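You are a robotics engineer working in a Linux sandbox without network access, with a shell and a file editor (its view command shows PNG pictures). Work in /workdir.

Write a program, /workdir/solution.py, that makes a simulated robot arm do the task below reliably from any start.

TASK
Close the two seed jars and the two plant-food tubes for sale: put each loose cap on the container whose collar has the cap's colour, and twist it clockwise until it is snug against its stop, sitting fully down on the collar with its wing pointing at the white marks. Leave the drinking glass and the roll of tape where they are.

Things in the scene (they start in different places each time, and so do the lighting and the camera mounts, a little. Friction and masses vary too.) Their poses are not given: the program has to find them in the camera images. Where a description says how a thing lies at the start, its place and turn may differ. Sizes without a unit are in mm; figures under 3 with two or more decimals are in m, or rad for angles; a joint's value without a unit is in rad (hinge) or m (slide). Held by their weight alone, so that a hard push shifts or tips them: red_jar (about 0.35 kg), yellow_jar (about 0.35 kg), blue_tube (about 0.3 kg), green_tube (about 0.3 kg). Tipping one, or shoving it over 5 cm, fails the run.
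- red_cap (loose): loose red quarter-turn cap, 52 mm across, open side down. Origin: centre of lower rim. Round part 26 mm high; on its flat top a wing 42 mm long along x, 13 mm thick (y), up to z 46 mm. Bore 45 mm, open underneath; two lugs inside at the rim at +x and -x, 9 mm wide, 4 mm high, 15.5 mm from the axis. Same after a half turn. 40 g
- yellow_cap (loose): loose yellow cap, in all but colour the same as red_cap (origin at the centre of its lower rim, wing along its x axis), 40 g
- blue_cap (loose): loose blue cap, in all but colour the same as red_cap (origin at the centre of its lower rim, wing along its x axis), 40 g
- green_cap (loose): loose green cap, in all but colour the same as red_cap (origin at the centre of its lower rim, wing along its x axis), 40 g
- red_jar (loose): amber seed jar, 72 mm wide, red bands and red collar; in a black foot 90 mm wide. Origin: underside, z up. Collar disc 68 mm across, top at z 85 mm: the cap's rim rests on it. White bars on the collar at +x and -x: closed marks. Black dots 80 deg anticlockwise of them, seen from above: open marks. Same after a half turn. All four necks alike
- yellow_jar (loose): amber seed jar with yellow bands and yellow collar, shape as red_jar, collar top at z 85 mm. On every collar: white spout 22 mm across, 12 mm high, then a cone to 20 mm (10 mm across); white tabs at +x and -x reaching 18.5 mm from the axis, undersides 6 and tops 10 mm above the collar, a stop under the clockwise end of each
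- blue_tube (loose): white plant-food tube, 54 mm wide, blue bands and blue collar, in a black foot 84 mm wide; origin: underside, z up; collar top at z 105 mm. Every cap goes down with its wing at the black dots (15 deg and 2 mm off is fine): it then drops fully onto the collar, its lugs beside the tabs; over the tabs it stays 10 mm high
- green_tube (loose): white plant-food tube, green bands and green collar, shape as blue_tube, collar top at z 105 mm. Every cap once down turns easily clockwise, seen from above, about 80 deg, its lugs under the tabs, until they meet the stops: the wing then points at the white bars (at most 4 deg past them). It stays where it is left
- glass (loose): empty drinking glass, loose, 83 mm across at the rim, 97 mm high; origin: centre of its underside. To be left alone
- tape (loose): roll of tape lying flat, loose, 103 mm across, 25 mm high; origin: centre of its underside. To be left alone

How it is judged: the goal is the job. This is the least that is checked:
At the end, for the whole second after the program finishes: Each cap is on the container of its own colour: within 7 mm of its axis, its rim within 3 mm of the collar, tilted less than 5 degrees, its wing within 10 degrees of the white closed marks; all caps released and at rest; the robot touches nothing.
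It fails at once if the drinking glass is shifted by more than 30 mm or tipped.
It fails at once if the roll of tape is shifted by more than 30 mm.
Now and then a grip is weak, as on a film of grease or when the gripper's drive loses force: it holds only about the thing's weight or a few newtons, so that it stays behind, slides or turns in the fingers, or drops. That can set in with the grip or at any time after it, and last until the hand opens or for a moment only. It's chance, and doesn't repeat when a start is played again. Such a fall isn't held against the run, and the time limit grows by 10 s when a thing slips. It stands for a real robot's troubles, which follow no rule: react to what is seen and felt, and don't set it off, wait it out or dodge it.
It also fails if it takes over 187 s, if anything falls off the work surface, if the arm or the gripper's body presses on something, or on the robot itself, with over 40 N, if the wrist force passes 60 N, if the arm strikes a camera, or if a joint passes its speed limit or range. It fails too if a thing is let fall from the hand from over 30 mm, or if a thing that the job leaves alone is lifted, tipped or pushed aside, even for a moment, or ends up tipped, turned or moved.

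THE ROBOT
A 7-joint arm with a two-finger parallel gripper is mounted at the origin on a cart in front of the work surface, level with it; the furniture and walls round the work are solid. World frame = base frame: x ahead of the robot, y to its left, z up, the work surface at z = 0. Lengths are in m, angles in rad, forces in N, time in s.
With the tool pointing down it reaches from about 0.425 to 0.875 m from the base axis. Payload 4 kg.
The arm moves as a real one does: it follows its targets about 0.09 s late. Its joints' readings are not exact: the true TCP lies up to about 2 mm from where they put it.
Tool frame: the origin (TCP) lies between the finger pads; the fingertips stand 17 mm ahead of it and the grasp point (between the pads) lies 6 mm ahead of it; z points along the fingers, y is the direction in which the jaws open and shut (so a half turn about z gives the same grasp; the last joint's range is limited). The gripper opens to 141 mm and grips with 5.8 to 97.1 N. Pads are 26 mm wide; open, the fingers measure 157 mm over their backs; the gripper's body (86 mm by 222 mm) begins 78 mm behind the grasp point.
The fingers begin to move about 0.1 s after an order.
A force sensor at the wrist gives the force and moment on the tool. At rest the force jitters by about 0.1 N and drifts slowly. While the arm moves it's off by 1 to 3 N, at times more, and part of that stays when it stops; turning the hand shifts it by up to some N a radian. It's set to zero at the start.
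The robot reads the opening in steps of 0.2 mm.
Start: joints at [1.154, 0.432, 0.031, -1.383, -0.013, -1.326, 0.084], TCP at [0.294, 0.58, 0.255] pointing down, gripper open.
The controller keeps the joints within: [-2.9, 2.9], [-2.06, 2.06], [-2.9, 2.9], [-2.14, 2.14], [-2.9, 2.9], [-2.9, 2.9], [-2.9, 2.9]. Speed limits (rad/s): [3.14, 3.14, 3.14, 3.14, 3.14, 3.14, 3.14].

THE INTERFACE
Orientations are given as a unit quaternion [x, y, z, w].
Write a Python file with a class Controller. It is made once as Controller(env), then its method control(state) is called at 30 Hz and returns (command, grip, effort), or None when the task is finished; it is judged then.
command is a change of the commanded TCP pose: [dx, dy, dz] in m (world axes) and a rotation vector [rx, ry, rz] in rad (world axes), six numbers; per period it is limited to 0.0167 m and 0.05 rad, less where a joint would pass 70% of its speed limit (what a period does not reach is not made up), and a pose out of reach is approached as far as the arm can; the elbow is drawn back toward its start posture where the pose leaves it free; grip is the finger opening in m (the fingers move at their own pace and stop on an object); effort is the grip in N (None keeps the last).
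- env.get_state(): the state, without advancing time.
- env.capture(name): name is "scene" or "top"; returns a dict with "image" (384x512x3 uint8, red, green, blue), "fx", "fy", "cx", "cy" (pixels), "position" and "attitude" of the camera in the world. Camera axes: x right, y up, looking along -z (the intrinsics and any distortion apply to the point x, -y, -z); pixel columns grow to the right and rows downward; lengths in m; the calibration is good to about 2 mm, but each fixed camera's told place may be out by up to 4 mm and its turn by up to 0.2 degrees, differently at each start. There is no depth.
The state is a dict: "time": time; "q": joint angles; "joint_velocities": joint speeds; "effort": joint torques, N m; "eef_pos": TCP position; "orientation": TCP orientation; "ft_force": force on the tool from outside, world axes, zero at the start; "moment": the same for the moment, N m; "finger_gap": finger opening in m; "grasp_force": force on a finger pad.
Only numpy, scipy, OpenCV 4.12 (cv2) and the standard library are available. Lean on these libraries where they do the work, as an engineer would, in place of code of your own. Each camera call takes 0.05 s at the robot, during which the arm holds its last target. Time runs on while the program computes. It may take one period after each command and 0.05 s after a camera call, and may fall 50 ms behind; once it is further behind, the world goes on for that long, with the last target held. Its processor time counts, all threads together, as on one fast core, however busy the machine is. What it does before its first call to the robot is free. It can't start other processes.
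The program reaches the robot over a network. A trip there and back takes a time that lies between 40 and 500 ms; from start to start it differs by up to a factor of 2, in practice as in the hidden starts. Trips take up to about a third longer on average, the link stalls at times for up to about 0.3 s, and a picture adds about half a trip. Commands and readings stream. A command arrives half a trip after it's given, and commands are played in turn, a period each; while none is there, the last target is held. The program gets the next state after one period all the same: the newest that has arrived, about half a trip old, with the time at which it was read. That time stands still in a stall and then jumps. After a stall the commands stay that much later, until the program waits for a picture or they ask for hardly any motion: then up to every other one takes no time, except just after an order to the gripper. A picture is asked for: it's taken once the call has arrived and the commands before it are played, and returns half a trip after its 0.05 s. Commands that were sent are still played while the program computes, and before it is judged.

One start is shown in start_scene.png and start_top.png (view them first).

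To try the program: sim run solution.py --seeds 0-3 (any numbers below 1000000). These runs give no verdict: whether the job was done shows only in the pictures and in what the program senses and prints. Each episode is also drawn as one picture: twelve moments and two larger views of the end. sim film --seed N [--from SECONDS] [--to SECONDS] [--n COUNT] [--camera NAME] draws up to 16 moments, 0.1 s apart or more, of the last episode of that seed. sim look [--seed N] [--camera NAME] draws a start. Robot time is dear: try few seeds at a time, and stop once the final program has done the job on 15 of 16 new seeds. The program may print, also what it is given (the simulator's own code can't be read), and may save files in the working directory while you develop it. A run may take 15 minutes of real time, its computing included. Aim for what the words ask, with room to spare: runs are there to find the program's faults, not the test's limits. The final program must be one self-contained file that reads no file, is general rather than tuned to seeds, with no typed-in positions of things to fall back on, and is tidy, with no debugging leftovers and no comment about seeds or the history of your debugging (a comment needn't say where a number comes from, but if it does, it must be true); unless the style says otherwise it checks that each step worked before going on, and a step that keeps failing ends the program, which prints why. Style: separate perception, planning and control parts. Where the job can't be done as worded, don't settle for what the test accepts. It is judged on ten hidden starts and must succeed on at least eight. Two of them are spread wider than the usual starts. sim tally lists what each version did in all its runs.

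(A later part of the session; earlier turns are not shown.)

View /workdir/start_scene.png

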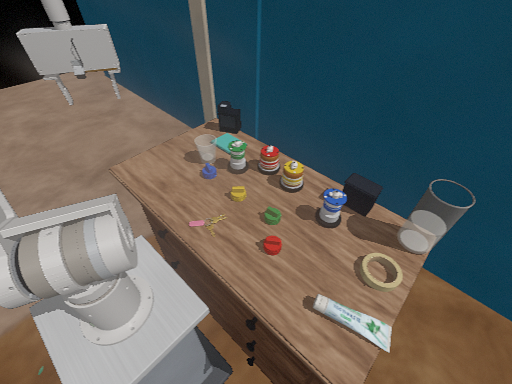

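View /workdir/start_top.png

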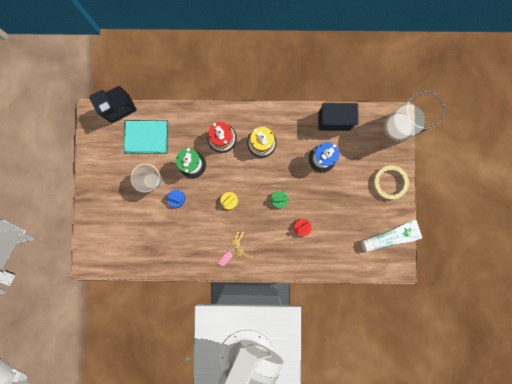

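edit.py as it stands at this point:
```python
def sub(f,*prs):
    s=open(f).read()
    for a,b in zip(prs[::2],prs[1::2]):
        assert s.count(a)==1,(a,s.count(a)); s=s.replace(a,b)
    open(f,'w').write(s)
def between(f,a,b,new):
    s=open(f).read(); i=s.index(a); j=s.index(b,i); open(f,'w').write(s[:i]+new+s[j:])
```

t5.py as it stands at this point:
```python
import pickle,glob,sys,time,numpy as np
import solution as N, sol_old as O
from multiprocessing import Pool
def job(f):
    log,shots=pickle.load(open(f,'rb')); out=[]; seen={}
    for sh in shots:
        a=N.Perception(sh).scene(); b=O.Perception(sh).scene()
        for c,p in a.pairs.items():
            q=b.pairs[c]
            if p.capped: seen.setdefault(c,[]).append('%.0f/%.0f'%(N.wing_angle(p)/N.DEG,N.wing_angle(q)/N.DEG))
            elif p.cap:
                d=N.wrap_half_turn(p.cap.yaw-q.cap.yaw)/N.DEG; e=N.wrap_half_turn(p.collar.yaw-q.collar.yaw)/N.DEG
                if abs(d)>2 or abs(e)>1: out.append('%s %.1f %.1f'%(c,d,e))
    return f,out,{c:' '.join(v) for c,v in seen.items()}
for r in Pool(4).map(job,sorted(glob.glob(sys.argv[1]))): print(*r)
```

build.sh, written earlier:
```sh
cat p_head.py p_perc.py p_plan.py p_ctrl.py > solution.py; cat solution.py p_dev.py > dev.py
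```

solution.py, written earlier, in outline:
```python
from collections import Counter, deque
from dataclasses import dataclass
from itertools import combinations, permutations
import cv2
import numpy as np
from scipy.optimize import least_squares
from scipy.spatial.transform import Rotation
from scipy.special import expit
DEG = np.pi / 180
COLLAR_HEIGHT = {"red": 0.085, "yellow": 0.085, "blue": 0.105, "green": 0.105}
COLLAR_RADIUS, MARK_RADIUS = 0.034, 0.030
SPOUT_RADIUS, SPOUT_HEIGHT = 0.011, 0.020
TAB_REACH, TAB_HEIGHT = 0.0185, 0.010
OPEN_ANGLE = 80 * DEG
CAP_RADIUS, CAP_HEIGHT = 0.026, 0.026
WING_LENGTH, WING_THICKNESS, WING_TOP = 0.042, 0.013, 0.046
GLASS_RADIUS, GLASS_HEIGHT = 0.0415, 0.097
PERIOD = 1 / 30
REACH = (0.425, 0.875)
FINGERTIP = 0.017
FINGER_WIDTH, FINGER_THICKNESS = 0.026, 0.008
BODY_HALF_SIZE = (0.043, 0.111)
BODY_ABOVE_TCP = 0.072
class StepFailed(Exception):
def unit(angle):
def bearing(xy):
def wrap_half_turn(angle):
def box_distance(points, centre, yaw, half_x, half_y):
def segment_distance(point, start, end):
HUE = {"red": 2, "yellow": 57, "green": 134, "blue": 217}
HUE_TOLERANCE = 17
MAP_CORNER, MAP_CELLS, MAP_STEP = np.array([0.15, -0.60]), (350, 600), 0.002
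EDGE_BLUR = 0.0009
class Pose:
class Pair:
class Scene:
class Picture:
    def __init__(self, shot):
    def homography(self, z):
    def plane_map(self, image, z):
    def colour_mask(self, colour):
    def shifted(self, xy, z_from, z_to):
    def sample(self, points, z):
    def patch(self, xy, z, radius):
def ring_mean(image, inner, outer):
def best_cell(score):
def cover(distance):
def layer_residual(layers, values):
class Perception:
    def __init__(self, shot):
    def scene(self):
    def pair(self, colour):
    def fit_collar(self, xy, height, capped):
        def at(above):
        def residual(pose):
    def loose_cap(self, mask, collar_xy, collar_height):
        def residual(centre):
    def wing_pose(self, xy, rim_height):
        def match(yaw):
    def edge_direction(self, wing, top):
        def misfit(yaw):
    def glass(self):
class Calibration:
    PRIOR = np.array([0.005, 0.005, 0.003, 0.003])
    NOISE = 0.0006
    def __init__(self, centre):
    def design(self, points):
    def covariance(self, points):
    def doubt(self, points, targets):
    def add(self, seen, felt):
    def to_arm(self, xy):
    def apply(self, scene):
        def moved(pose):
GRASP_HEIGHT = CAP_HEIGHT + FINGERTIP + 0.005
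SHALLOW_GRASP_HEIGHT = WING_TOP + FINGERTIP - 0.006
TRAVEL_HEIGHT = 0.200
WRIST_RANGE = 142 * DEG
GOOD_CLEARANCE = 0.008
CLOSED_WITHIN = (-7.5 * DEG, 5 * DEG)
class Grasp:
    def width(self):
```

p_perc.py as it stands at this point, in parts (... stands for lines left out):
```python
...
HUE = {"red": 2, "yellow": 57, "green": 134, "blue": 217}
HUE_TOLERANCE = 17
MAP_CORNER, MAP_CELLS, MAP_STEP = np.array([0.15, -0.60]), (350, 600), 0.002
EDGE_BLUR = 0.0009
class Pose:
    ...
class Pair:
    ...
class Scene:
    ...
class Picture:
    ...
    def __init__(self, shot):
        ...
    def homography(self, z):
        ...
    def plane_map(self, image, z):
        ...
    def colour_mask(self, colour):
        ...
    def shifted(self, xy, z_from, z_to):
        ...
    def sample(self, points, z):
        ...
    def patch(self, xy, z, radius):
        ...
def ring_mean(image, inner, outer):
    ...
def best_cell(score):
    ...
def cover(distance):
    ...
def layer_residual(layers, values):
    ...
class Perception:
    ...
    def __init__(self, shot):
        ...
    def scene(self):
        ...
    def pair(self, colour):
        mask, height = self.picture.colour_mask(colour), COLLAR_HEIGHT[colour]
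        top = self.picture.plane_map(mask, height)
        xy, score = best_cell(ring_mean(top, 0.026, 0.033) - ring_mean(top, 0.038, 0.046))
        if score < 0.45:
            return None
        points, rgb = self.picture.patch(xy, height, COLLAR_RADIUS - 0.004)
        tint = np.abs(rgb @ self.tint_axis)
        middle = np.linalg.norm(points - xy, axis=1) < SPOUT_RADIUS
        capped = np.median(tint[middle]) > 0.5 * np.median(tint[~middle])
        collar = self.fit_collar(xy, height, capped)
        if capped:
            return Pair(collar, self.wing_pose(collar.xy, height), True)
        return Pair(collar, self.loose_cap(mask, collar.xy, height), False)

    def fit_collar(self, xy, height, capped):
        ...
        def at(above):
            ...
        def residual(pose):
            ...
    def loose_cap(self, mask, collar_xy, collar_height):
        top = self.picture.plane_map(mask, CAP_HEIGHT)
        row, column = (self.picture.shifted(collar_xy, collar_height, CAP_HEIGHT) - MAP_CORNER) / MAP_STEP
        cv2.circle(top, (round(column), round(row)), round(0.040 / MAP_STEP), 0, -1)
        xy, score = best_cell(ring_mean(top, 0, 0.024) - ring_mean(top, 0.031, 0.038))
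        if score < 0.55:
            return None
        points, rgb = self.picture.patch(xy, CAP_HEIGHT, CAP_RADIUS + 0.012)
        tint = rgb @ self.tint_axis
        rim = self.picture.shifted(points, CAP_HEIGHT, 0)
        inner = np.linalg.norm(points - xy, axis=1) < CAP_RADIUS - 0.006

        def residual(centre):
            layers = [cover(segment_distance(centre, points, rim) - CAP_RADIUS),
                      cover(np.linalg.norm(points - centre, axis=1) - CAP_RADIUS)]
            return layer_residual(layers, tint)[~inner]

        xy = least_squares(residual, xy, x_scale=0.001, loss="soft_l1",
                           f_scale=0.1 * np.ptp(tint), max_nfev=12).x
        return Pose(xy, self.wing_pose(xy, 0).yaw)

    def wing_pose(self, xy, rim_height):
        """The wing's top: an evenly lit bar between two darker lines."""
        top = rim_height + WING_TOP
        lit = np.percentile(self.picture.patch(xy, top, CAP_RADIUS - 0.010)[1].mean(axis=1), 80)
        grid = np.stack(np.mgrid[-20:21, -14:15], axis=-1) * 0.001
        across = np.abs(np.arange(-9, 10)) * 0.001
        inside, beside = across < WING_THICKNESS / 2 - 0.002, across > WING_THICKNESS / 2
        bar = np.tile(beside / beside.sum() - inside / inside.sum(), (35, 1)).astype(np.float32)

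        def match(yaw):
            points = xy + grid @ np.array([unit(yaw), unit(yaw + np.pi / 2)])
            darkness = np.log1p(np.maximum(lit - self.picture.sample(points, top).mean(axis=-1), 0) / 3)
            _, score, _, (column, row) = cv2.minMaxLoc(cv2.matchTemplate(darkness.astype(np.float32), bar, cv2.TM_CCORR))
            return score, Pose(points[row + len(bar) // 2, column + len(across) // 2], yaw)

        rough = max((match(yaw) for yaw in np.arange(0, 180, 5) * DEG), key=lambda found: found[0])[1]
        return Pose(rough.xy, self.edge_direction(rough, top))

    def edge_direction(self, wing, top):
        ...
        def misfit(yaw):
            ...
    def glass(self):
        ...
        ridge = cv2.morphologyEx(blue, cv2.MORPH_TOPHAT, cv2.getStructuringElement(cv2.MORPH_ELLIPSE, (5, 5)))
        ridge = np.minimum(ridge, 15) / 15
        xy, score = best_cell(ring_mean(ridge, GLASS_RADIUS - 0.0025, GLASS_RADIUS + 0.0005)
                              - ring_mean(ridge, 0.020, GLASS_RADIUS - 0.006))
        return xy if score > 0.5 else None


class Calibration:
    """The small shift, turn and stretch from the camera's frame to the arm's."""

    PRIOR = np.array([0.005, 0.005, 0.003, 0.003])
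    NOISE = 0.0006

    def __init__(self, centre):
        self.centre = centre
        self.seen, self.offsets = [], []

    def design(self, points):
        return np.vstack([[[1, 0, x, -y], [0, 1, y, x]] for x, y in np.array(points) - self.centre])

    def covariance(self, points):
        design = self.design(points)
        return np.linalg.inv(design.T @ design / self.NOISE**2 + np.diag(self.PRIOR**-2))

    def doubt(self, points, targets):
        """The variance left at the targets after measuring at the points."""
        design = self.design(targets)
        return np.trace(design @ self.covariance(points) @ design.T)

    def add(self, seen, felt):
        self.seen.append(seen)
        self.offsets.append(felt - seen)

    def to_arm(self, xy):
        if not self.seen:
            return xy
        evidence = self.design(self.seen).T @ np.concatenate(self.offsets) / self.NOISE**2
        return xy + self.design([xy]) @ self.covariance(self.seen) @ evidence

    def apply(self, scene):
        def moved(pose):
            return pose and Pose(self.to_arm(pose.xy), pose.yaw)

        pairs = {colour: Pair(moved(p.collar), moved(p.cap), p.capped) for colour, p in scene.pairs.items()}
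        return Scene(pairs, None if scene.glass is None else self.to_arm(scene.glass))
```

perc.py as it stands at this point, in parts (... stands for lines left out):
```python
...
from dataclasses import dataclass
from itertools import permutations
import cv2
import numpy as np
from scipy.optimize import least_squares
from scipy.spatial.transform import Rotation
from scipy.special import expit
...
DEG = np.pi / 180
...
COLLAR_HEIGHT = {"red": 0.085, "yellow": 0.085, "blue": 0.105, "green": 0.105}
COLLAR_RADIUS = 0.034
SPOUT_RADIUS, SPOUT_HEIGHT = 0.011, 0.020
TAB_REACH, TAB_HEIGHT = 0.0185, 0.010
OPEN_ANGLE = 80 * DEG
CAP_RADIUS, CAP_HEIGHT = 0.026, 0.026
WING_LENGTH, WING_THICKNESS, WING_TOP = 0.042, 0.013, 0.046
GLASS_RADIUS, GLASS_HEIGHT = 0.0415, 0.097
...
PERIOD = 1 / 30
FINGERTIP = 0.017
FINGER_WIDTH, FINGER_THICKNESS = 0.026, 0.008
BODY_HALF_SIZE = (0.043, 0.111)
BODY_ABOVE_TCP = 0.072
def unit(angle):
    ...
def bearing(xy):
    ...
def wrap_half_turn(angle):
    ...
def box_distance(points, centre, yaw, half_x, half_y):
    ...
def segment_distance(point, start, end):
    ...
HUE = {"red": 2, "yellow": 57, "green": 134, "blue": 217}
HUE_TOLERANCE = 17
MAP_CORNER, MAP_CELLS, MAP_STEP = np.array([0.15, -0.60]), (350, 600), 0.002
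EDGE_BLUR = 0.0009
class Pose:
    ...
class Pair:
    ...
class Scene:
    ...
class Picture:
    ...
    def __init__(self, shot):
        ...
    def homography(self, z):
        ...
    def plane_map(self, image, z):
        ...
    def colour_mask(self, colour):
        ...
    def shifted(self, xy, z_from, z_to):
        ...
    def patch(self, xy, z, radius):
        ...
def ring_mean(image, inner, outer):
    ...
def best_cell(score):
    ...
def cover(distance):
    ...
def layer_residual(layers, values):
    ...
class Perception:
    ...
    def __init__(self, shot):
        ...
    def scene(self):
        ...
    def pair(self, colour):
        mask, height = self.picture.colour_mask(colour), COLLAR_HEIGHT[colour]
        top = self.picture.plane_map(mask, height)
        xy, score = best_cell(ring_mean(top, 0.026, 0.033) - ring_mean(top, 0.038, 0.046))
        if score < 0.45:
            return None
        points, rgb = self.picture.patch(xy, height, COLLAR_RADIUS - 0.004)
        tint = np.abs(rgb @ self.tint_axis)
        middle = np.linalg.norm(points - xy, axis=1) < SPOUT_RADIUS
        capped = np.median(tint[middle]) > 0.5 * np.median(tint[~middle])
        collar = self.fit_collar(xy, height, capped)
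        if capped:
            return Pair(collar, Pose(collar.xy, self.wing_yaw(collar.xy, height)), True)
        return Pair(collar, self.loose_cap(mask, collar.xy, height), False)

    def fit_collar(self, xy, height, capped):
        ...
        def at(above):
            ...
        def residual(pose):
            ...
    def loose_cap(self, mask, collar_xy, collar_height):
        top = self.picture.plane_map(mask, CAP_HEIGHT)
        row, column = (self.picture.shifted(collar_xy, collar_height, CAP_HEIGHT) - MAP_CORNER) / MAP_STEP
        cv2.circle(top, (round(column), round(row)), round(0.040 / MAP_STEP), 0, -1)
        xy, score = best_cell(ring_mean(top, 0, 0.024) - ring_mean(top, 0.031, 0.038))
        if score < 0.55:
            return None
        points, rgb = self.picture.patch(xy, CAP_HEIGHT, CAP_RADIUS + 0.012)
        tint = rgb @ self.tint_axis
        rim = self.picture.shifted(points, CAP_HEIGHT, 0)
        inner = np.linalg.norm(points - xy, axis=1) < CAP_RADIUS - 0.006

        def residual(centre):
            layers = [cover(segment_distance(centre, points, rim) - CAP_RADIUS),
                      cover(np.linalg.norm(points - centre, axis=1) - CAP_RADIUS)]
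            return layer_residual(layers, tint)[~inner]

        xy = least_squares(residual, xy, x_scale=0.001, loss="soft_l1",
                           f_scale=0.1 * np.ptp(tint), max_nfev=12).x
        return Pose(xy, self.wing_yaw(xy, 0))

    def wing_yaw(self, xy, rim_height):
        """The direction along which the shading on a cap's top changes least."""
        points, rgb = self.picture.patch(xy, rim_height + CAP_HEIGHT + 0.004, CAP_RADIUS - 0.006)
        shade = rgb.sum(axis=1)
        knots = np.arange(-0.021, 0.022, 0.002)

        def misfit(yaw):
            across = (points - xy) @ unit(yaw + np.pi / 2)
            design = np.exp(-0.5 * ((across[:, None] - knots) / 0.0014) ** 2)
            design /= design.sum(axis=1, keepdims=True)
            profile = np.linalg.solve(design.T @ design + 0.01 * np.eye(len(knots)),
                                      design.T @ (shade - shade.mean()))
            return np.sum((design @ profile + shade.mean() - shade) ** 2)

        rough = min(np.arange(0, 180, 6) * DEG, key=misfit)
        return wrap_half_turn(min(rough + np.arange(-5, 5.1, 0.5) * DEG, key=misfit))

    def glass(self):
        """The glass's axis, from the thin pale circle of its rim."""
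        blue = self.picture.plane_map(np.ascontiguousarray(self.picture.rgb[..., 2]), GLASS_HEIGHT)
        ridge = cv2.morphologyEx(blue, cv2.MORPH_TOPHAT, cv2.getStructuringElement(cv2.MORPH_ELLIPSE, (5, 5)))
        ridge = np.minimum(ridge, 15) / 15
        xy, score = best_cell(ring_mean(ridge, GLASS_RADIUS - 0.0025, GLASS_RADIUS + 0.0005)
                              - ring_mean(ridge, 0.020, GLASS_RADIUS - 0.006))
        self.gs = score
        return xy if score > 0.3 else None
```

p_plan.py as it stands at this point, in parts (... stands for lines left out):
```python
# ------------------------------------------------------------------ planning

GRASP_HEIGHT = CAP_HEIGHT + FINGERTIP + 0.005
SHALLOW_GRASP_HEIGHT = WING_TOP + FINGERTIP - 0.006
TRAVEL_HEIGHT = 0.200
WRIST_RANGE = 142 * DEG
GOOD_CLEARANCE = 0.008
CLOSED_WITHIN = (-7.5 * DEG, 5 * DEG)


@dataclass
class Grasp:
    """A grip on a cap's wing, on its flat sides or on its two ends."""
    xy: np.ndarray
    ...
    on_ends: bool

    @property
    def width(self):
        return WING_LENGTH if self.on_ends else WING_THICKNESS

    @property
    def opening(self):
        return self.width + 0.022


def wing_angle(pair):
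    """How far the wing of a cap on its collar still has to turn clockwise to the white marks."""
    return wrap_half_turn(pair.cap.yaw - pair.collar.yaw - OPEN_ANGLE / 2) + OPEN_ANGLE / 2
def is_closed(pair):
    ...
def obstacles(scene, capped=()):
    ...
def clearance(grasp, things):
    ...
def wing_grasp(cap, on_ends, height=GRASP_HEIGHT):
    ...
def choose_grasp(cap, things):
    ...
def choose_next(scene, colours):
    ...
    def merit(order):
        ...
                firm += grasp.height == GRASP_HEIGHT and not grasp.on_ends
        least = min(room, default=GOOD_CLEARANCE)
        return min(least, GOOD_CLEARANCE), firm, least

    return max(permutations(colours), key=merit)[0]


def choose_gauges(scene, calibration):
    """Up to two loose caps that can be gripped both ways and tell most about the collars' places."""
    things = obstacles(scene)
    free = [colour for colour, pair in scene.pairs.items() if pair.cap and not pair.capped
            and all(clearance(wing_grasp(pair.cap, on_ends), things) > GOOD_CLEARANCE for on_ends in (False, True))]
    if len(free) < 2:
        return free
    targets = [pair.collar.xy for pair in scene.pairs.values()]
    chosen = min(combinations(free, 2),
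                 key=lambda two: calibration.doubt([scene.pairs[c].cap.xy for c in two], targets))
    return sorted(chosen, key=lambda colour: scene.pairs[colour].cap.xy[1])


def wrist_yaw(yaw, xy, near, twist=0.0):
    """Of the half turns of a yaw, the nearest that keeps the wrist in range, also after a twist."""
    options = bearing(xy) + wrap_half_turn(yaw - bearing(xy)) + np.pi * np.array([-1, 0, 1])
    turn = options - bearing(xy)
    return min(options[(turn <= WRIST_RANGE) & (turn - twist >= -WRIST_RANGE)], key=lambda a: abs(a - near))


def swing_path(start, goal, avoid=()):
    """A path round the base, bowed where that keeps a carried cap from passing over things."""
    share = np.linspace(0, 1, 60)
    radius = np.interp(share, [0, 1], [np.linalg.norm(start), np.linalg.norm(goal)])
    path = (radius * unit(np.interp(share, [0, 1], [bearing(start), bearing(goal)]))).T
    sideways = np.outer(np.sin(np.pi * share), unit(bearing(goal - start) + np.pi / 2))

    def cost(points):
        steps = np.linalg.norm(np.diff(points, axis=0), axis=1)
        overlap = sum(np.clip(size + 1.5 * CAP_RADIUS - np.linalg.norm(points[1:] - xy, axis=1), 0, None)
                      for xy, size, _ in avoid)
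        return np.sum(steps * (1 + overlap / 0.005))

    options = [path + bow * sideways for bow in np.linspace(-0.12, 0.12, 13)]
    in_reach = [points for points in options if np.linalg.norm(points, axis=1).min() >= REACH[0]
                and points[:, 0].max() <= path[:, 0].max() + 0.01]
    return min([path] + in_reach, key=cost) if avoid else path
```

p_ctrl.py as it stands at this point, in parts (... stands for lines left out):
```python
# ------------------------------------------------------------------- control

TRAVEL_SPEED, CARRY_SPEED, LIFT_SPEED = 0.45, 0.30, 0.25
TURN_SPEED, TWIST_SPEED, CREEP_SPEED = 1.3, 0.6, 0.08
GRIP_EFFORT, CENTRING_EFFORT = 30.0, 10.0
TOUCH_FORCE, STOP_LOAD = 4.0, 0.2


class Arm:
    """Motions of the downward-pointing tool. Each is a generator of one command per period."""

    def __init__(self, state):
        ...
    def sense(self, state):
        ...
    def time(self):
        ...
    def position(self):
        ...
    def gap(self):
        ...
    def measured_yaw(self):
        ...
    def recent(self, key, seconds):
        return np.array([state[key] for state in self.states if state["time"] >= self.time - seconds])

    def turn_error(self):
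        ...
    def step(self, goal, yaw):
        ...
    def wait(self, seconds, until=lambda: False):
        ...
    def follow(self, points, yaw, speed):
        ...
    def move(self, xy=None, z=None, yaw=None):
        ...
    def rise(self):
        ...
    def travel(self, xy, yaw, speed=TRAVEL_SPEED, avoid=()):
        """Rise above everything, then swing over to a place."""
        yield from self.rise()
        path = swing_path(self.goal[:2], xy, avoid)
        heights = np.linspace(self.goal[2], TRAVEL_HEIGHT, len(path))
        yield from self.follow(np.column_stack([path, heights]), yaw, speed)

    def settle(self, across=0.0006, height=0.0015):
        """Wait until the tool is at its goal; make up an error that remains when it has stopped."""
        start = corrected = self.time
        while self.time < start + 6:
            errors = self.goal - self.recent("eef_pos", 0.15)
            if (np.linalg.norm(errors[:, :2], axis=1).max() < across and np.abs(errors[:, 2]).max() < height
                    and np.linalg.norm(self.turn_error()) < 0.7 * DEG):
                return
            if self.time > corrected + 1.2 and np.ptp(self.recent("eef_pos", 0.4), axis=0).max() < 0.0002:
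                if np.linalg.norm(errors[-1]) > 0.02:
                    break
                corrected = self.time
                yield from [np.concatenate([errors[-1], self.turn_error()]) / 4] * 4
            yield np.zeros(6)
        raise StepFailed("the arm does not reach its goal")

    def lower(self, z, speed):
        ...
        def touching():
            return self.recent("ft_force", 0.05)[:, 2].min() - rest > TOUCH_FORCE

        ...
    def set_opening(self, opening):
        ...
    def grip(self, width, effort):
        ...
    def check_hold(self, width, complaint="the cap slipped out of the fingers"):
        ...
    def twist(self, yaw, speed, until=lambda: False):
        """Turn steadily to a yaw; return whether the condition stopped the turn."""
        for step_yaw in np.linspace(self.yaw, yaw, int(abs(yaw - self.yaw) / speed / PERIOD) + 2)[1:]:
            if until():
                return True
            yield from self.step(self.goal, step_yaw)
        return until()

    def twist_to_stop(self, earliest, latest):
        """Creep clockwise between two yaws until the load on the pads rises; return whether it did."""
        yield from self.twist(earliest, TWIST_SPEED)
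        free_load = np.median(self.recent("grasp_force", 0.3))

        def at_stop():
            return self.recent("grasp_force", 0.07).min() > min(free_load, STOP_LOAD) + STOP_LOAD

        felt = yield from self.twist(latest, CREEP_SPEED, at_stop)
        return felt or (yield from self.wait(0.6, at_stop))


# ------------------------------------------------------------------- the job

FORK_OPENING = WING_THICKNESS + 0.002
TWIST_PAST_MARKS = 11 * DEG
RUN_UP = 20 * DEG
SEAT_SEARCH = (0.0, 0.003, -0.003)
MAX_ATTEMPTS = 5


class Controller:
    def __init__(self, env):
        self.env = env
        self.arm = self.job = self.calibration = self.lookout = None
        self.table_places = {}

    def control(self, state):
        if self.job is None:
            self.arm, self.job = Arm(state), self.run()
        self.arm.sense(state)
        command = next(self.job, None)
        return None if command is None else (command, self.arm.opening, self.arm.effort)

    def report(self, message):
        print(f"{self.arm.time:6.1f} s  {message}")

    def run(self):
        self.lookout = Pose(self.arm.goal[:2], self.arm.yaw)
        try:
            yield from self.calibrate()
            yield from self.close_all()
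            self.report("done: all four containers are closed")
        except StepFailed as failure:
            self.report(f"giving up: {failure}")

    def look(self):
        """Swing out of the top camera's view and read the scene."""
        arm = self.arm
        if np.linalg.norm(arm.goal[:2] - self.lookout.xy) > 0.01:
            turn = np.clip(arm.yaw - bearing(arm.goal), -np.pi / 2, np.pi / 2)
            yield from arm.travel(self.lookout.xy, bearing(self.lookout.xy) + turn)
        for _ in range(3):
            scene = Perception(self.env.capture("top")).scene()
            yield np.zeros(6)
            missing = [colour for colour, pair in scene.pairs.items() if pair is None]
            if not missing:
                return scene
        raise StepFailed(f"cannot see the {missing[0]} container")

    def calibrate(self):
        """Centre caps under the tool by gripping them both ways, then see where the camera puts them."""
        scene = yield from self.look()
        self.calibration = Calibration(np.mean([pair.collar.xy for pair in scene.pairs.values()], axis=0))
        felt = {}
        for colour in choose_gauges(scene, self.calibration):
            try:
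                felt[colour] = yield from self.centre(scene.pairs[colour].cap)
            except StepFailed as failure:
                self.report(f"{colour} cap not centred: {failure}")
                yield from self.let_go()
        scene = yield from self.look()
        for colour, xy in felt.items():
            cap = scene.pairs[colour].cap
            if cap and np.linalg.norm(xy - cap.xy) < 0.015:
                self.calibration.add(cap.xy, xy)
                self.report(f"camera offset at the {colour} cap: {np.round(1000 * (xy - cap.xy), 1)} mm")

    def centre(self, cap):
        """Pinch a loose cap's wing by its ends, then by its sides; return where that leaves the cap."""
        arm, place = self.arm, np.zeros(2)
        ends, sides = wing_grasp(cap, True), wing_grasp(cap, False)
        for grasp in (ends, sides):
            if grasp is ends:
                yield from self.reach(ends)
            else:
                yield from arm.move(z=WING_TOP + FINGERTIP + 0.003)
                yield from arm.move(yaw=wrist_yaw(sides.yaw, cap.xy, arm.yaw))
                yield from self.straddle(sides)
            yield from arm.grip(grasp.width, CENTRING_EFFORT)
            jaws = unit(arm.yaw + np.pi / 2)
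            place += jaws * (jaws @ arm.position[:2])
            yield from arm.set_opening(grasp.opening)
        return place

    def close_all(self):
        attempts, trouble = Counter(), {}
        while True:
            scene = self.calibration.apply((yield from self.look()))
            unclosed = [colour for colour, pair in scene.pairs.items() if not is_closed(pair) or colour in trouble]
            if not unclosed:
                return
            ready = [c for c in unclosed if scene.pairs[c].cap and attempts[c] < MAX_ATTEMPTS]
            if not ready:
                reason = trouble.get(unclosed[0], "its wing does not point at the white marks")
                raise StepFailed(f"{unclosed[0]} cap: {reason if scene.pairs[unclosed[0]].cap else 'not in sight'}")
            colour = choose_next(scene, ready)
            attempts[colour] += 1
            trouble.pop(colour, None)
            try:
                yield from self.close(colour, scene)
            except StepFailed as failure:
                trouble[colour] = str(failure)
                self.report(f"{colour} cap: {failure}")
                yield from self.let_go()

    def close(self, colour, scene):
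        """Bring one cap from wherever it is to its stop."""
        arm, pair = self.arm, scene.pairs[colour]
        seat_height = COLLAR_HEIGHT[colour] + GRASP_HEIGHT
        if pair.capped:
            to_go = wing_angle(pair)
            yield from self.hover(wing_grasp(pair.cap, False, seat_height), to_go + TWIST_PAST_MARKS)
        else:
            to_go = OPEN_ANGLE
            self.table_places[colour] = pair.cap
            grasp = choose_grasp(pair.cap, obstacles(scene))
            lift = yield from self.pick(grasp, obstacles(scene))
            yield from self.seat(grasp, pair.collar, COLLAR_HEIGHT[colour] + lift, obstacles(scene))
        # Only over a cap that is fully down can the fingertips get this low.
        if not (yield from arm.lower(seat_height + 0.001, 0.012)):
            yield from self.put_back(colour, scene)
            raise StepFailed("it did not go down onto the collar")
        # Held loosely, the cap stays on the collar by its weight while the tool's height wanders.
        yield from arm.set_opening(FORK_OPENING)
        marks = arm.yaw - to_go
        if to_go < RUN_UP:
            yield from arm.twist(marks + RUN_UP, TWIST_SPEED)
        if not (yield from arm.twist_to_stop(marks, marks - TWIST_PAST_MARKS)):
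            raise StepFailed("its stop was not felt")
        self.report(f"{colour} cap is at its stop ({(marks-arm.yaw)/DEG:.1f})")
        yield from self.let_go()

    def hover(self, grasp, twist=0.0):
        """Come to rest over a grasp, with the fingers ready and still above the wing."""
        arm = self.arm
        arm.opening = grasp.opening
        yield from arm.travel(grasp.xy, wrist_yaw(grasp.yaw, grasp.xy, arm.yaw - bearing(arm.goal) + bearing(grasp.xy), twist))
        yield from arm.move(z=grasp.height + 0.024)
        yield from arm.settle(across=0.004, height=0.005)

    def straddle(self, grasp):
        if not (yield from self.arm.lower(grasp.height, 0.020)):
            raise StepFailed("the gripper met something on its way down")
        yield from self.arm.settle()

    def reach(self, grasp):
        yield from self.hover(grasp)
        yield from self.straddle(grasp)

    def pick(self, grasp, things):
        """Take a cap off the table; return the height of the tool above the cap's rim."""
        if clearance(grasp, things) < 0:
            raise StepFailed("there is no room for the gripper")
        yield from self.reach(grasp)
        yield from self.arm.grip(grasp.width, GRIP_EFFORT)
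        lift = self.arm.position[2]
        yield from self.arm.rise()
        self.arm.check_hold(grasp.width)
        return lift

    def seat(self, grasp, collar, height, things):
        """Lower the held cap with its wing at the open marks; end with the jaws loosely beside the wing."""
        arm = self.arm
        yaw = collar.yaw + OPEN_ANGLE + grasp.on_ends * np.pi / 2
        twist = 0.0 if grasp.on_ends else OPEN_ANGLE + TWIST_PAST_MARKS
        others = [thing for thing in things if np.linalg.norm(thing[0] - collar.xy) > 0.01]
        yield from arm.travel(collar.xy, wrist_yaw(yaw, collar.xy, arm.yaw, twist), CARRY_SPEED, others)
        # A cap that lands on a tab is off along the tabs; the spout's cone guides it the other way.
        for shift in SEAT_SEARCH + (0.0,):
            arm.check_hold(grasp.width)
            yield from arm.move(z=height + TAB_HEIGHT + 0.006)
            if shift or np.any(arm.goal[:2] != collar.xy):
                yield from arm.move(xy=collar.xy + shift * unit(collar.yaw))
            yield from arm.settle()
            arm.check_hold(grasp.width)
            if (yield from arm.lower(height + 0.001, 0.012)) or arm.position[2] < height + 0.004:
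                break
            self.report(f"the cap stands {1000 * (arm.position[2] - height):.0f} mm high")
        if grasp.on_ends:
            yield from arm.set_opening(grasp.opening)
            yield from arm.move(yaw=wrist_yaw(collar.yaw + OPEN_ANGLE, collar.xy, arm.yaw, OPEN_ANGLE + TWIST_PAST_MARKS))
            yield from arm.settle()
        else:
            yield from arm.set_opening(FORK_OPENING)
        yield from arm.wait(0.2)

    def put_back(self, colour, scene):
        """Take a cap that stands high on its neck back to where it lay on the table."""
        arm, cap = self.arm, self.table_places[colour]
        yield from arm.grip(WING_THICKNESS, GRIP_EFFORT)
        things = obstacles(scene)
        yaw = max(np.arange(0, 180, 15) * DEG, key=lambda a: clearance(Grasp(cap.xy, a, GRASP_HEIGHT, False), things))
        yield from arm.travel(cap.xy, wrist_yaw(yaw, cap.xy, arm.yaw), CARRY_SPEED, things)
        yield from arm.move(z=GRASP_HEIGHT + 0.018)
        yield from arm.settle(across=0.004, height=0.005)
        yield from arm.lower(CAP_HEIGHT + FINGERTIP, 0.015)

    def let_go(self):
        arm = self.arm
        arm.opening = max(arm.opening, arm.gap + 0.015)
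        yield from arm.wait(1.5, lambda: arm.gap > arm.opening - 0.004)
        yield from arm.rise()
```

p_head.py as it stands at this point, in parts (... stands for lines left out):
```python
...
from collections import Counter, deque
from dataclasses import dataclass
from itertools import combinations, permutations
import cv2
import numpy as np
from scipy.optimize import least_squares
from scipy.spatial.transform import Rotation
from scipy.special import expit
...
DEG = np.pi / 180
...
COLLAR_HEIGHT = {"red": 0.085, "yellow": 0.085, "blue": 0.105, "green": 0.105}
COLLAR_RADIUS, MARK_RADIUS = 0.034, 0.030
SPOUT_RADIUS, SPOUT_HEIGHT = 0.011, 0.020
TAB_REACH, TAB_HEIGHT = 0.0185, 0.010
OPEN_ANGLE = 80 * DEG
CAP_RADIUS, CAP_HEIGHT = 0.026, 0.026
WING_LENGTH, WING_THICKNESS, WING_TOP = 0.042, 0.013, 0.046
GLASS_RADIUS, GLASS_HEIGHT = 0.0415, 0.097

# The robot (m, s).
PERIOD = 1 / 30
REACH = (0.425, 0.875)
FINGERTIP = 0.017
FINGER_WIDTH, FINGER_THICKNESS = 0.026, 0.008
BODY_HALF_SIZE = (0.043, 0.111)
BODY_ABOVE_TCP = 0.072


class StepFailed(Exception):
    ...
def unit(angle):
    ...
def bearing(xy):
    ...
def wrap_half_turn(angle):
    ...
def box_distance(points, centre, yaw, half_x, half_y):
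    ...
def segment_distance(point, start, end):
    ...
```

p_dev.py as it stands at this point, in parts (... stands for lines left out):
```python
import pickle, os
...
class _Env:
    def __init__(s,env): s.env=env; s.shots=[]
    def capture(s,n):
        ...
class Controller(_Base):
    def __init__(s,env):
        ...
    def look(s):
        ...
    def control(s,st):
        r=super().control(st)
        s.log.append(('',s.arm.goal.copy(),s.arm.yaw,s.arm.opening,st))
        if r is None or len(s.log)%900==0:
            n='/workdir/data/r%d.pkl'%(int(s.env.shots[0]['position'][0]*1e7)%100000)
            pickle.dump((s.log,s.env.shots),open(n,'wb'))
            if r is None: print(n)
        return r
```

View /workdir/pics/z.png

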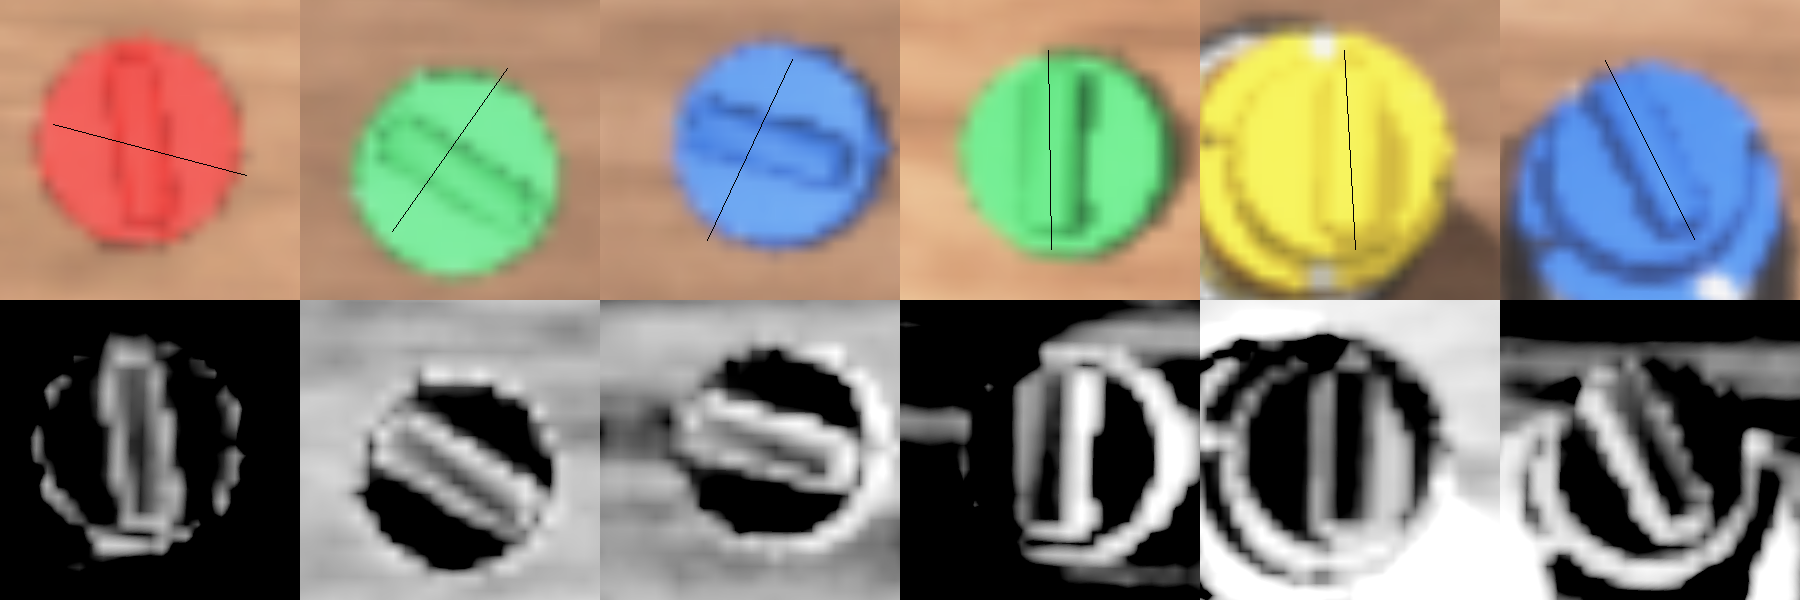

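```bash
cd /workdir; python3 - <<'E'
from edit import *
between('p_perc.py','    def wing_pose(','    def glass(','''    def wing_yaw(self, xy, rim_height):
        """The direction of the stripes of shade that the middle of the wing draws on a cap."""
        points, rgb = self.picture.patch(xy, rim_height + WING_TOP - 0.004, CAP_RADIUS)
        offsets, shade = points - xy, rgb.mean(axis=1)
        middle = np.linalg.norm(offsets, axis=1) < 0.016
        # The logarithm lets a long faint edge count against a short dark one.
        darkness = np.log1p(np.maximum(np.percentile(shade[middle], 85) - shade, 0) / 8)
        knots = np.arange(-0.017, 0.0175, 0.001)

        def misfit(yaw, used):
            across = offsets[used] @ unit(yaw + np.pi / 2)
            design = np.exp(-0.5 * ((across[:, None] - knots) / 0.0015) ** 2)
            values = darkness[used] - darkness[used].mean()
            profile = np.linalg.solve(design.T @ design + 0.05 * np.eye(len(knots)), design.T @ values)
            return np.sum((design @ profile - values) ** 2)

        rough = min(np.arange(0, 180, 5) * DEG, key=lambda yaw: misfit(yaw, middle))
        strip = box_distance(offsets, 0, rough, 0.015, 0.012) < 0
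        return wrap_half_turn(min(rough + np.arange(-10, 10.1, 0.5) * DEG, key=lambda yaw: misfit(yaw, strip)))

''')
sub('p_perc.py','self.wing_pose(collar.xy, height)','Pose(collar.xy, self.wing_yaw(collar.xy, height))','self.wing_pose(xy, 0).yaw','self.wing_yaw(xy, 0)')
E
sh build.sh; OMP_NUM_THREADS=1 python3 t5.py 'old/r*.pkl'
```

```text
old/r1807.pkl [] {'red': '-2/90 -2/-0 1/2 1/2 1/2 1/2 1/2 1/2 1/2 1/2', 'yellow': '-3/-3 -3/-3 -3/-3 -3/-3 -3/-3 -3/-3 -3/-3', 'green': '-3/-2 -3/-2 -2/85 -3/-3 1/2 1/2', 'blue': '-6/76 -28/-27 -28/-27 -28/-27 -29/53'}
old/r2235.pkl [] {'red': '-2/-3 -2/-3 -2/-3 -2/-3', 'yellow': '-1/-0 -1/-0 -1/-0', 'green': '-1/-2 -1/-2', 'blue': '-2/-2'}
old/r26359.pkl [] {'red': '-3/89 -4/95 -3/93 -4/92 -4/-4 -4/-4 -4/-4 -4/90', 'yellow': '-2/-2 -2/-2 -2/-2', 'green': '-2/-2 -2/-2', 'blue': '-2/-3'}
old/r28873.pkl ['green 7.0 -0.0', 'green 7.0 0.0', 'green 7.0 -0.0', 'green 7.0 -0.0'] {'red': '-2/-1 -2/-1 -2/-1 -2/-1', 'yellow': '4/3 4/3 4/3', 'green': '-6/-6 -6/-6', 'blue': '-2/-2'}
old/r29194.pkl [] {'red': '-2/-3 -3/-3 -2/-3 -2/-3', 'yellow': '-2/-2 -2/-2 -1/-1', 'blue': '-2/-1 -1/-1', 'green': '-2/-1'}
old/r3066.pkl ['red -3.5 0.0', 'red -3.0 0.0', 'red -3.0 0.0', 'red -3.0 0.0', 'red -3.0 0.0'] {'green': '-4/-3 -4/-3 -4/-3 -4/-3', 'blue': '-3/-2 -2/-2 -2/-1', 'yellow': '-2/-2 -3/-2', 'red': '-3/-3'}
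old/r39715.pkl [] {'red': '-3/-3 -2/-3 -3/-3 -2/-3 -2/-3', 'green': '-2/-2 -2/-2 -2/-2 -2/-2', 'blue': '-4/-4 -5/-5 -5/-5', 'yellow': '-6/-6 -7/-6'}
old/r59801.pkl ['red -2.5 0.0'] {'yellow': '-3/1 -3/-2 -3/-1 -3/1 -3/1 -3/1 -3/1 -3/1', 'green': '-6/-5 -6/-5 -6/-5 -6/-5 -6/-5 -6/-5 -6/-5', 'blue': '-5/-19 -5/-19 -5/-19 -4/-23 -2/-19 -3/-19', 'red': '-2/-3 -2/-3 -2/-3 -2/-3'}
old/r61509.pkl [] {'red': '-1/-4 -1/-3 -2/-4 -1/-3', 'yellow': '-3/-3 -3/-3 -3/-3', 'green': '-1/-3 -1/-3', 'blue': '-1/-1'}
old/r64316.pkl [] {'green': '-3/-2 -3/-2 -3/-2 -3/-2', 'blue': '-9/-7 -9/-6 -10/-7', 'red': '-2/-2 -2/-2', 'yellow': '-2/-1'}
old/r84007.pkl [] {'green': '-3/-4 -3/-4 -3/-4 -3/-4', 'yellow': '-5/-3 -5/-3 -5/-3', 'red': '-1/-1 -1/-1', 'blue': '-2/-2'}
old/r84024.pkl [] {'green': '-2/-1 -1/-1 -2/-1 -2/-1', 'blue': '-4/-4 -4/-4 -4/-4', 'yellow': '-2/-2 -2/-2', 'red': '-2/-1'}
```

```bash
cd /workdir; python3 - <<'E'
from edit import *
between('p_perc.py','class Calibration:','    def apply(','''class Calibration:
    """The small shift, turn and stretch from the camera's frame to the arm's.

    A measurement is the offset along one direction at one place.
    """

    PRIOR = np.array([0.005, 0.005, 0.005, 0.005])
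    NOISE = 0.0005

    def __init__(self, targets):
        self.targets, self.centre = targets, np.mean(targets, axis=0)
        self.measured, self.offsets = [], []

    def basis(self, xy):
        x, y = xy - self.centre
        return np.array([[1, 0, x, -y], [0, 1, y, x]])

    def design(self, measurements):
        return np.reshape([direction @ self.basis(xy) for xy, direction in measurements], (-1, 4))

    def covariance(self, measurements):
        design = self.design(measurements)
        return np.linalg.inv(design.T @ design / self.NOISE**2 + np.diag(self.PRIOR**-2))

    def doubt(self, planned=()):
        """The expected error at the worst target, once the planned measurements are made too."""
        covariance = self.covariance(self.measured + list(planned))
        return max(np.trace(self.basis(xy) @ covariance @ self.basis(xy).T) for xy in self.targets) ** 0.5

    def add(self, xy, direction, offset):
        self.measured.append((xy, direction))
        self.offsets.append(offset)

    def to_arm(self, xy):
        evidence = self.design(self.measured).T @ np.array(self.offsets) / self.NOISE**2
        return xy + self.basis(xy) @ self.covariance(self.measured) @ evidence

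''')
between('p_plan.py','def choose_gauges','def wrist_yaw','''def choose_pinches(scene, calibration, count):
    """The grasps on loose caps that, as measurements, tell most about the collars' places."""
    things = obstacles(scene)
    options = [(colour, wing_grasp(pair.cap, on_ends)) for colour, pair in scene.pairs.items()
               for on_ends in (True, False) if pair.cap and not pair.capped]
    options = [option for option in options if clearance(option[1], things) > GOOD_CLEARANCE]
    chosen = min(combinations(options, min(count, len(options))),
                 key=lambda some: calibration.doubt((grasp.xy, grasp.jaw_axis) for _, grasp in some))
    return sorted(chosen, key=lambda option: option[1].xy[1])


''')
sub('p_plan.py','''    @property
    def opening''','''    @property
    def jaw_axis(self):
        return unit(self.yaw + np.pi / 2)

    @property
    def opening''','(-7.5 * DEG, 5 * DEG)','(-9 * DEG, 6 * DEG)',
'''    return min([path] + in_reach, key=cost) if avoid else path
''','''    return min([path] + in_reach, key=cost) if avoid else path


def carry_height(path, things):
    """The height at which a carried cap's rim clears all things along a path."""
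    return CARRY_CLEARANCE + max(top for xy, radius, top in things
                                 if np.linalg.norm(path - xy, axis=1).min() < radius + CAP_RADIUS + CARRY_CLEARANCE)
''','GOOD_CLEARANCE = 0.008','GOOD_CLEARANCE, CARRY_CLEARANCE = 0.008, 0.020')
sub('p_ctrl.py','''        return np.array([state[key] for state in self.states if state["time"] >= self.time - seconds])
''','''        """The newest readings, reaching at least this far back even where the link has stalled."""
        newer = sum(state["time"] > self.time - seconds for state in self.states)
        return np.array([state[key] for state in list(self.states)[-newer - 1:]])
''','"ft_force", 0.05)','"ft_force", 0.03)','''        raise StepFailed("the arm does not reach its goal")''','''        self.goal, self.yaw = self.position, self.yaw - self.turn_error()[2]
        raise StepFailed("the arm does not reach its goal")''','TOUCH_FORCE, STOP_LOAD = 4.0, 0.2','TOUCH_FORCE = 4.0\nFIRM_STOP_LOAD, LEAST_STOP_LOAD = 0.35, 0.15')
between('p_ctrl.py','    def rise(','    def settle(','''    def rise(self, height=TRAVEL_HEIGHT):
        if self.goal[2] < height - 0.001:
            yield from self.move(z=height)

    def travel(self, path, yaw, height=TRAVEL_HEIGHT, speed=TRAVEL_SPEED):
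        """Rise to a height, then swing along a path."""
        yield from self.rise(height)
        heights = np.linspace(self.goal[2], height, len(path))
        yield from self.follow(np.column_stack([path, heights]), yaw, speed)

''')
between('p_ctrl.py','    def twist_to_stop(','# ------------------------------------------------------------------- the job','''    def twist_to_stop(self, start, earliest, latest):
        """Turn clockwise to a yaw, then creep until the pads feel the stop; return whether they did."""
        def load():
            return self.recent("grasp_force", 0.06).min()

        yield from self.twist(start, TWIST_SPEED)
        yield from self.twist(latest, CREEP_SPEED, lambda: self.yaw < earliest and load() > FIRM_STOP_LOAD)
        return (yield from self.wait(0.8, lambda: load() > LEAST_STOP_LOAD))


''')
between('p_ctrl.py','FORK_OPENING =','class Controller','''FORK_OPENING = WING_THICKNESS + 0.002
# The loosely held wing trails the tool by about 4 degrees, so the tool meets the stop past the marks.
STOP_EARLIEST, STOP_LATEST = 6.5 * DEG, 8.5 * DEG
RUN_UP = 20 * DEG
SEAT_SEARCH = (0.0, 0.003, -0.003, 0.0)
CALIBRATED_WITHIN = 0.0025
MAX_ATTEMPTS = 4
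LAST_RETWIST_TIME = 170.0


''')
s=open('p_ctrl.py').read()
s=s[:s.index('class Controller')]+'''class Controller:
    def __init__(self, env):
        self.env = env
        self.arm = self.job = self.calibration = self.start_place = None
        self.table_places = {}
        self.failures = 0

    def control(self, state):
        if self.job is None:
            self.arm, self.job = Arm(state), self.run()
        self.arm.sense(state)
        command = next(self.job, None)
        return None if command is None else (command, self.arm.opening, self.arm.effort)

    def report(self, message):
        print(f"{self.arm.time:6.1f} s  {message}")

    def run(self):
        self.start_place = self.arm.goal[:2]
        try:
            scene = yield from self.calibrate()
            yield from self.close_all(scene)
            self.report("done: all four containers are closed")
        except StepFailed as failure:
            self.report(f"giving up: {failure}")

    def look(self):
        """Swing out of the top camera's view and read the scene."""
        arm = self.arm
        # After a failure the arm stands elsewhere, in case its shadow misled the camera.
        side = bearing(self.start_place) + self.failures % 2 * 15 * DEG
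        lookout = np.linalg.norm(self.start_place) * unit(side)
        if np.linalg.norm(arm.goal[:2] - lookout) > 0.01:
            turn = np.clip(arm.yaw - bearing(arm.goal), -np.pi / 2, np.pi / 2)
            yield from arm.travel(swing_path(arm.goal[:2], lookout), side + turn)
        for _ in range(3):
            scene = Perception(self.env.capture("top")).scene()
            yield np.zeros(6)
            missing = [colour for colour, pair in scene.pairs.items() if pair is None]
            if not missing:
                return scene
        raise StepFailed(f"cannot see the {missing[0]} container")

    def recover(self, colour, failure):
        self.report(f"{colour} cap: {failure}")
        self.failures += 1
        yield from self.let_go()

    def calibrate(self):
        """Pinch caps, which centres them between the jaws, and see where the camera then puts them."""
        scene = yield from self.look()
        calibration = self.calibration = Calibration([pair.collar.xy for pair in scene.pairs.values()])
        for count in (4, 2, 2):
            felt = []
            for colour, grasp in choose_pinches(scene, calibration, count):
                try:
                    felt.append((colour, grasp.jaw_axis, (yield from self.pinch(grasp))))
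                except StepFailed as failure:
                    yield from self.recover(colour, failure)
                    felt = [earlier for earlier in felt if earlier[0] != colour]
            scene = yield from self.look()
            for colour, axis, xy in felt:
                cap = scene.pairs[colour].cap
                if cap and np.linalg.norm(xy - cap.xy) < 0.015:
                    calibration.add(cap.xy, axis, axis @ (xy - cap.xy))
            if calibration.doubt() < CALIBRATED_WITHIN:
                break
        self.report(f"camera matched to the arm within about {1000 * calibration.doubt():.1f} mm")
        return scene

    def pinch(self, grasp):
        """Grip a loose cap lightly and let it go; return where the tool stood."""
        yield from self.reach(grasp)
        yield from self.arm.grip(grasp.width, PINCH_EFFORT)
        xy = self.arm.position[:2]
        yield from self.arm.set_opening(grasp.opening)
        return xy

    def close_all(self, scene):
        """Close one container after another; each counts once it has both felt and looked right."""
        attempts, trouble = Counter(), {}
        while True:
            scene = self.calibration.apply(scene)
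            unclosed = [colour for colour, pair in scene.pairs.items() if colour in trouble or not is_closed(pair)]
            if not unclosed:
                return
            ready = [colour for colour in unclosed if scene.pairs[colour].cap and attempts[colour] < MAX_ATTEMPTS
                     and not (scene.pairs[colour].capped and self.arm.time > LAST_RETWIST_TIME)]
            if not ready:
                colour = unclosed[0]
                reason = trouble.get(colour, "its wing does not point at the white marks")
                raise StepFailed(f"{colour} cap: {reason if scene.pairs[colour].cap else 'it is not in sight'}")
            colour = choose_next(scene, ready)
            attempts[colour] += 1
            trouble.pop(colour, None)
            try:
                yield from self.close(colour, scene)
            except StepFailed as failure:
                trouble[colour] = str(failure)
                yield from self.recover(colour, failure)
            scene = yield from self.look()

    def close(self, colour, scene):
        """Bring one cap from wherever it is to its stop."""
        arm, pair, things = self.arm, scene.pairs[colour], obstacles(scene)
        seat_height = COLLAR_HEIGHT[colour] + GRASP_HEIGHT
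        if pair.capped:
            to_go = wing_angle(pair)
            yield from self.hover(wing_grasp(pair.cap, False, seat_height), to_go + STOP_LATEST)
        else:
            to_go = OPEN_ANGLE
            self.table_places[colour] = pair.cap.xy
            grasp = choose_grasp(pair.cap, things)
            lift = yield from self.pick(grasp, things)
            yield from self.seat(grasp, lift, colour, pair.collar, things)
        # Only over a cap that is fully down can the fingertips get this low.
        if not (yield from arm.lower(seat_height + 0.001, SEATING_SPEED)):
            yield from self.put_back(colour, things)
            raise StepFailed("it did not go down onto the collar")
        # Held loosely, the cap stays on the collar by its weight while the tool's height wanders.
        yield from arm.set_opening(FORK_OPENING)
        marks = arm.yaw - to_go
        if to_go < RUN_UP:
            yield from arm.twist(marks + RUN_UP, TWIST_SPEED)
        if not (yield from arm.twist_to_stop(marks, marks - STOP_EARLIEST, marks - STOP_LATEST)):
            raise StepFailed("its stop was not felt")
        self.report(f"{colour} cap is at its stop")
        yield from self.let_go()

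    def hover(self, grasp, twist=0.0):
        """Come to rest over a grasp, with the fingers ready and still above the wing."""
        arm, height = self.arm, grasp.height + 0.024
        path = swing_path(arm.goal[:2], grasp.xy)
        yaw = wrist_yaw(grasp.yaw, grasp.xy, arm.yaw - bearing(arm.goal) + bearing(grasp.xy), twist)
        yield from arm.rise()
        arm.opening = grasp.opening
        yield from arm.travel(path, yaw)
        yield from arm.move(z=height)
        yield from arm.settle(across=0.004, height=0.005)

    def reach(self, grasp):
        yield from self.hover(grasp)
        if not (yield from self.arm.lower(grasp.height, REACHING_SPEED)):
            raise StepFailed("the gripper met something on its way down")
        yield from self.arm.settle()

    def pick(self, grasp, things):
        """Grip a cap on the table; return the height of the tool above the cap's rim."""
        if clearance(grasp, things) < 0:
            raise StepFailed("there is no room for the gripper")
        yield from self.reach(grasp)
        yield from self.arm.grip(grasp.width, GRIP_EFFORT)
        return self.arm.position[2]

    def carry(self, width, lift, xy, yaw, things):
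        """Lift the held cap and take it over to a place, round other things where there is a way."""
        arm = self.arm
        path = swing_path(arm.goal[:2], xy, things)
        height = carry_height(path, things) + lift
        yield from arm.rise(height)
        arm.check_hold(width)
        yield from arm.travel(path, yaw, height, CARRY_SPEED)
        arm.check_hold(width)

    def seat(self, grasp, lift, colour, collar, things):
        """Lower the held cap with its wing at the open marks; end with the jaws loosely beside the wing."""
        arm, height = self.arm, COLLAR_HEIGHT[colour] + lift
        open_yaw, twist = collar.yaw + OPEN_ANGLE, OPEN_ANGLE + STOP_LATEST
        if grasp.on_ends:
            yaw = wrist_yaw(open_yaw + np.pi / 2, collar.xy, arm.yaw)
        else:
            yaw = wrist_yaw(open_yaw, collar.xy, arm.yaw, twist)
        yield from self.carry(grasp.width, lift, collar.xy, yaw, things)
        # A cap that lands on a tab is off along the tabs; the spout's cone guides it the other way.
        for attempt, shift in enumerate(SEAT_SEARCH):
            yield from arm.move(z=height + TAB_HEIGHT + 0.006)
            if attempt:
                yield from arm.move(xy=collar.xy + shift * unit(collar.yaw))
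            yield from arm.settle()
            arm.check_hold(grasp.width)
            if (yield from arm.lower(height + 0.001, SEATING_SPEED)) or arm.position[2] < height + 0.004:
                break
            self.report(f"{colour} cap stands {1000 * (arm.position[2] - height):.0f} mm high")
        if grasp.on_ends:
            yield from arm.set_opening(grasp.opening)
            yield from arm.move(yaw=wrist_yaw(open_yaw, collar.xy, arm.yaw, twist))
            yield from arm.settle()
        yield from arm.set_opening(FORK_OPENING)
        yield from arm.wait(0.2)

    def put_back(self, colour, things):
        """Take a cap that stands high on its neck back to where it lay on the table."""
        if colour not in self.table_places:
            return
        arm, xy = self.arm, self.table_places[colour]
        yaw = max(np.arange(0, 180, 15) * DEG, key=lambda a: clearance(Grasp(xy, a, GRASP_HEIGHT, False), things))
        yield from arm.grip(WING_THICKNESS, GRIP_EFFORT)
        yield from self.carry(WING_THICKNESS, GRASP_HEIGHT, xy, wrist_yaw(yaw, xy, arm.yaw), things)
        yield from arm.move(z=GRASP_HEIGHT + 0.018)
        yield from arm.settle(across=0.004, height=0.005)
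        yield from arm.lower(CAP_HEIGHT + FINGERTIP + 0.001, SEATING_SPEED)

    def let_go(self):
        arm = self.arm
        arm.opening = max(arm.opening, arm.gap + 0.015)
        yield from arm.wait(1.5, lambda: arm.gap > arm.opening - 0.004)
        yield from arm.rise()
'''
s=s.replace('CENTRING_EFFORT','PINCH_EFFORT').replace('TURN_SPEED, TWIST_SPEED, CREEP','REACHING_SPEED, SEATING_SPEED = 0.020, 0.012\nTURN_SPEED, TWIST_SPEED, CREEP')
open('p_ctrl.py','w').write(s)
sub('p_ctrl.py','''        arm.opening = max(arm.opening, arm.gap + 0.015)
''','''        arm.opening = min(max(arm.opening, arm.gap + 0.015), MAX_OPENING)
''')
sub('p_head.py','FINGERTIP = 0.017','FINGERTIP, MAX_OPENING = 0.017, 0.140')
E
cat > p_dev.py <<'E'


import pickle, os
_Base=Controller
class _Env:
    def __init__(s,env): s.env=env; s.shots=[]
    def capture(s,n):
        r=s.env.capture(n); s.shots.append(r); return r
class Controller(_Base):
    def __init__(s,env):
        super().__init__(_Env(env)); s.log=[]
    def look(s):
        sc=yield from super().look()
        s.sc=sc
        return sc
    def control(s,st):
        r=super().control(st)
        s.log.append(('',s.arm.goal.copy(),s.arm.yaw,s.arm.opening,st))
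        if r is None or len(s.log)%900==0:
            n='/workdir/data/r%d.pkl'%(int(s.env.shots[0]['position'][0]*1e7)%100000)
            pickle.dump((s.log,s.env.shots),open(n,'wb'))
            if r is None: print(n,[np.round(1e3*(s.calibration.to_arm(t)-t),1).tolist() for t in s.calibration.targets],' '.join(f"{c[0]}[W{wing_angle(p)/DEG:.1f}]" for c,p in s.sc.pairs.items() if p.capped))
        return r
E
sh build.sh; cat > t7.py <<'E'
import pickle,glob,time,numpy as np
from solution import *
for f in sorted(glob.glob(sys.argv[1] if (sys:=__import__('sys')).argv[1:] else 'old/r*.pkl')):
    sc=Perception(pickle.load(open(f,'rb'))[1][0]).scene(); t=time.process_time()
    cal=Calibration([p.collar.xy for p in sc.pairs.values()]); ch=choose_pinches(sc,cal,4)
    t1=time.process_time()-t;t=time.process_time(); n=choose_next(sc,list(sc.pairs)); t2=time.process_time()-t
    th=obstacles(sc); t=time.process_time(); hs=[carry_height(swing_path(p.cap.xy,p.collar.xy,th),th) for p in sc.pairs.values()]
    print([(c,g.on_ends) for c,g in ch],'%.1f'%(1e3*cal.doubt((g.xy,g.jaw_axis) for _,g in ch)),'%.2f %.2f %.3f'%(t1,t2,(time.process_time()-t)/4),np.round(hs,3))
E
OMP_NUM_THREADS=1 python3 t7.py
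```

```text
[('green', True), ('green', False), ('yellow', True), ('yellow', False)] 0.8 0.01 0.20 0.002 [0.125 0.125 0.145 0.145]
[('blue', False), ('red', False), ('green', False), ('yellow', False)] 1.5 0.00 0.19 0.002 [0.125 0.145 0.145 0.145]
[('green', True), ('green', False), ('yellow', True), ('yellow', False)] 1.0 0.01 0.20 0.002 [0.125 0.125 0.145 0.145]
[('yellow', False), ('red', True), ('blue', True), ('green', False)] 1.2 0.01 0.19 0.002 [0.125 0.125 0.145 0.145]
[('blue', True), ('blue', False), ('red', True), ('yellow', False)] 1.4 0.00 0.19 0.002 [0.125 0.125 0.145 0.145]
[('yellow', True), ('yellow', False), ('red', True), ('red', False)] 0.8 0.01 0.19 0.002 [0.125 0.125 0.145 0.145]
[('blue', True), ('green', True), ('red', False), ('yellow', False)] 1.4 0.00 0.18 0.002 [0.125 0.145 0.145 0.145]
[('red', True), ('red', False), ('green', True), ('green', False)] 0.8 0.01 0.20 0.002 [0.125 0.125 0.145 0.145]
[('yellow', False), ('green', True), ('red', True), ('blue', False)] 1.0 0.01 0.20 0.002 [0.125 0.125 0.145 0.145]
[('red', True), ('red', False), ('yellow', True), ('yellow', False)] 0.8 0.01 0.20 0.002 [0.125 0.125 0.145 0.145]
[('yellow', True), ('green', False), ('blue', False), ('red', True)] 1.1 0.01 0.20 0.002 [0.125 0.125 0.145 0.145]
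[('red', True), ('red', False), ('blue', True), ('blue', False)] 0.8 0.01 0.18 0.002 [0.125 0.125 0.145 0.145]
```

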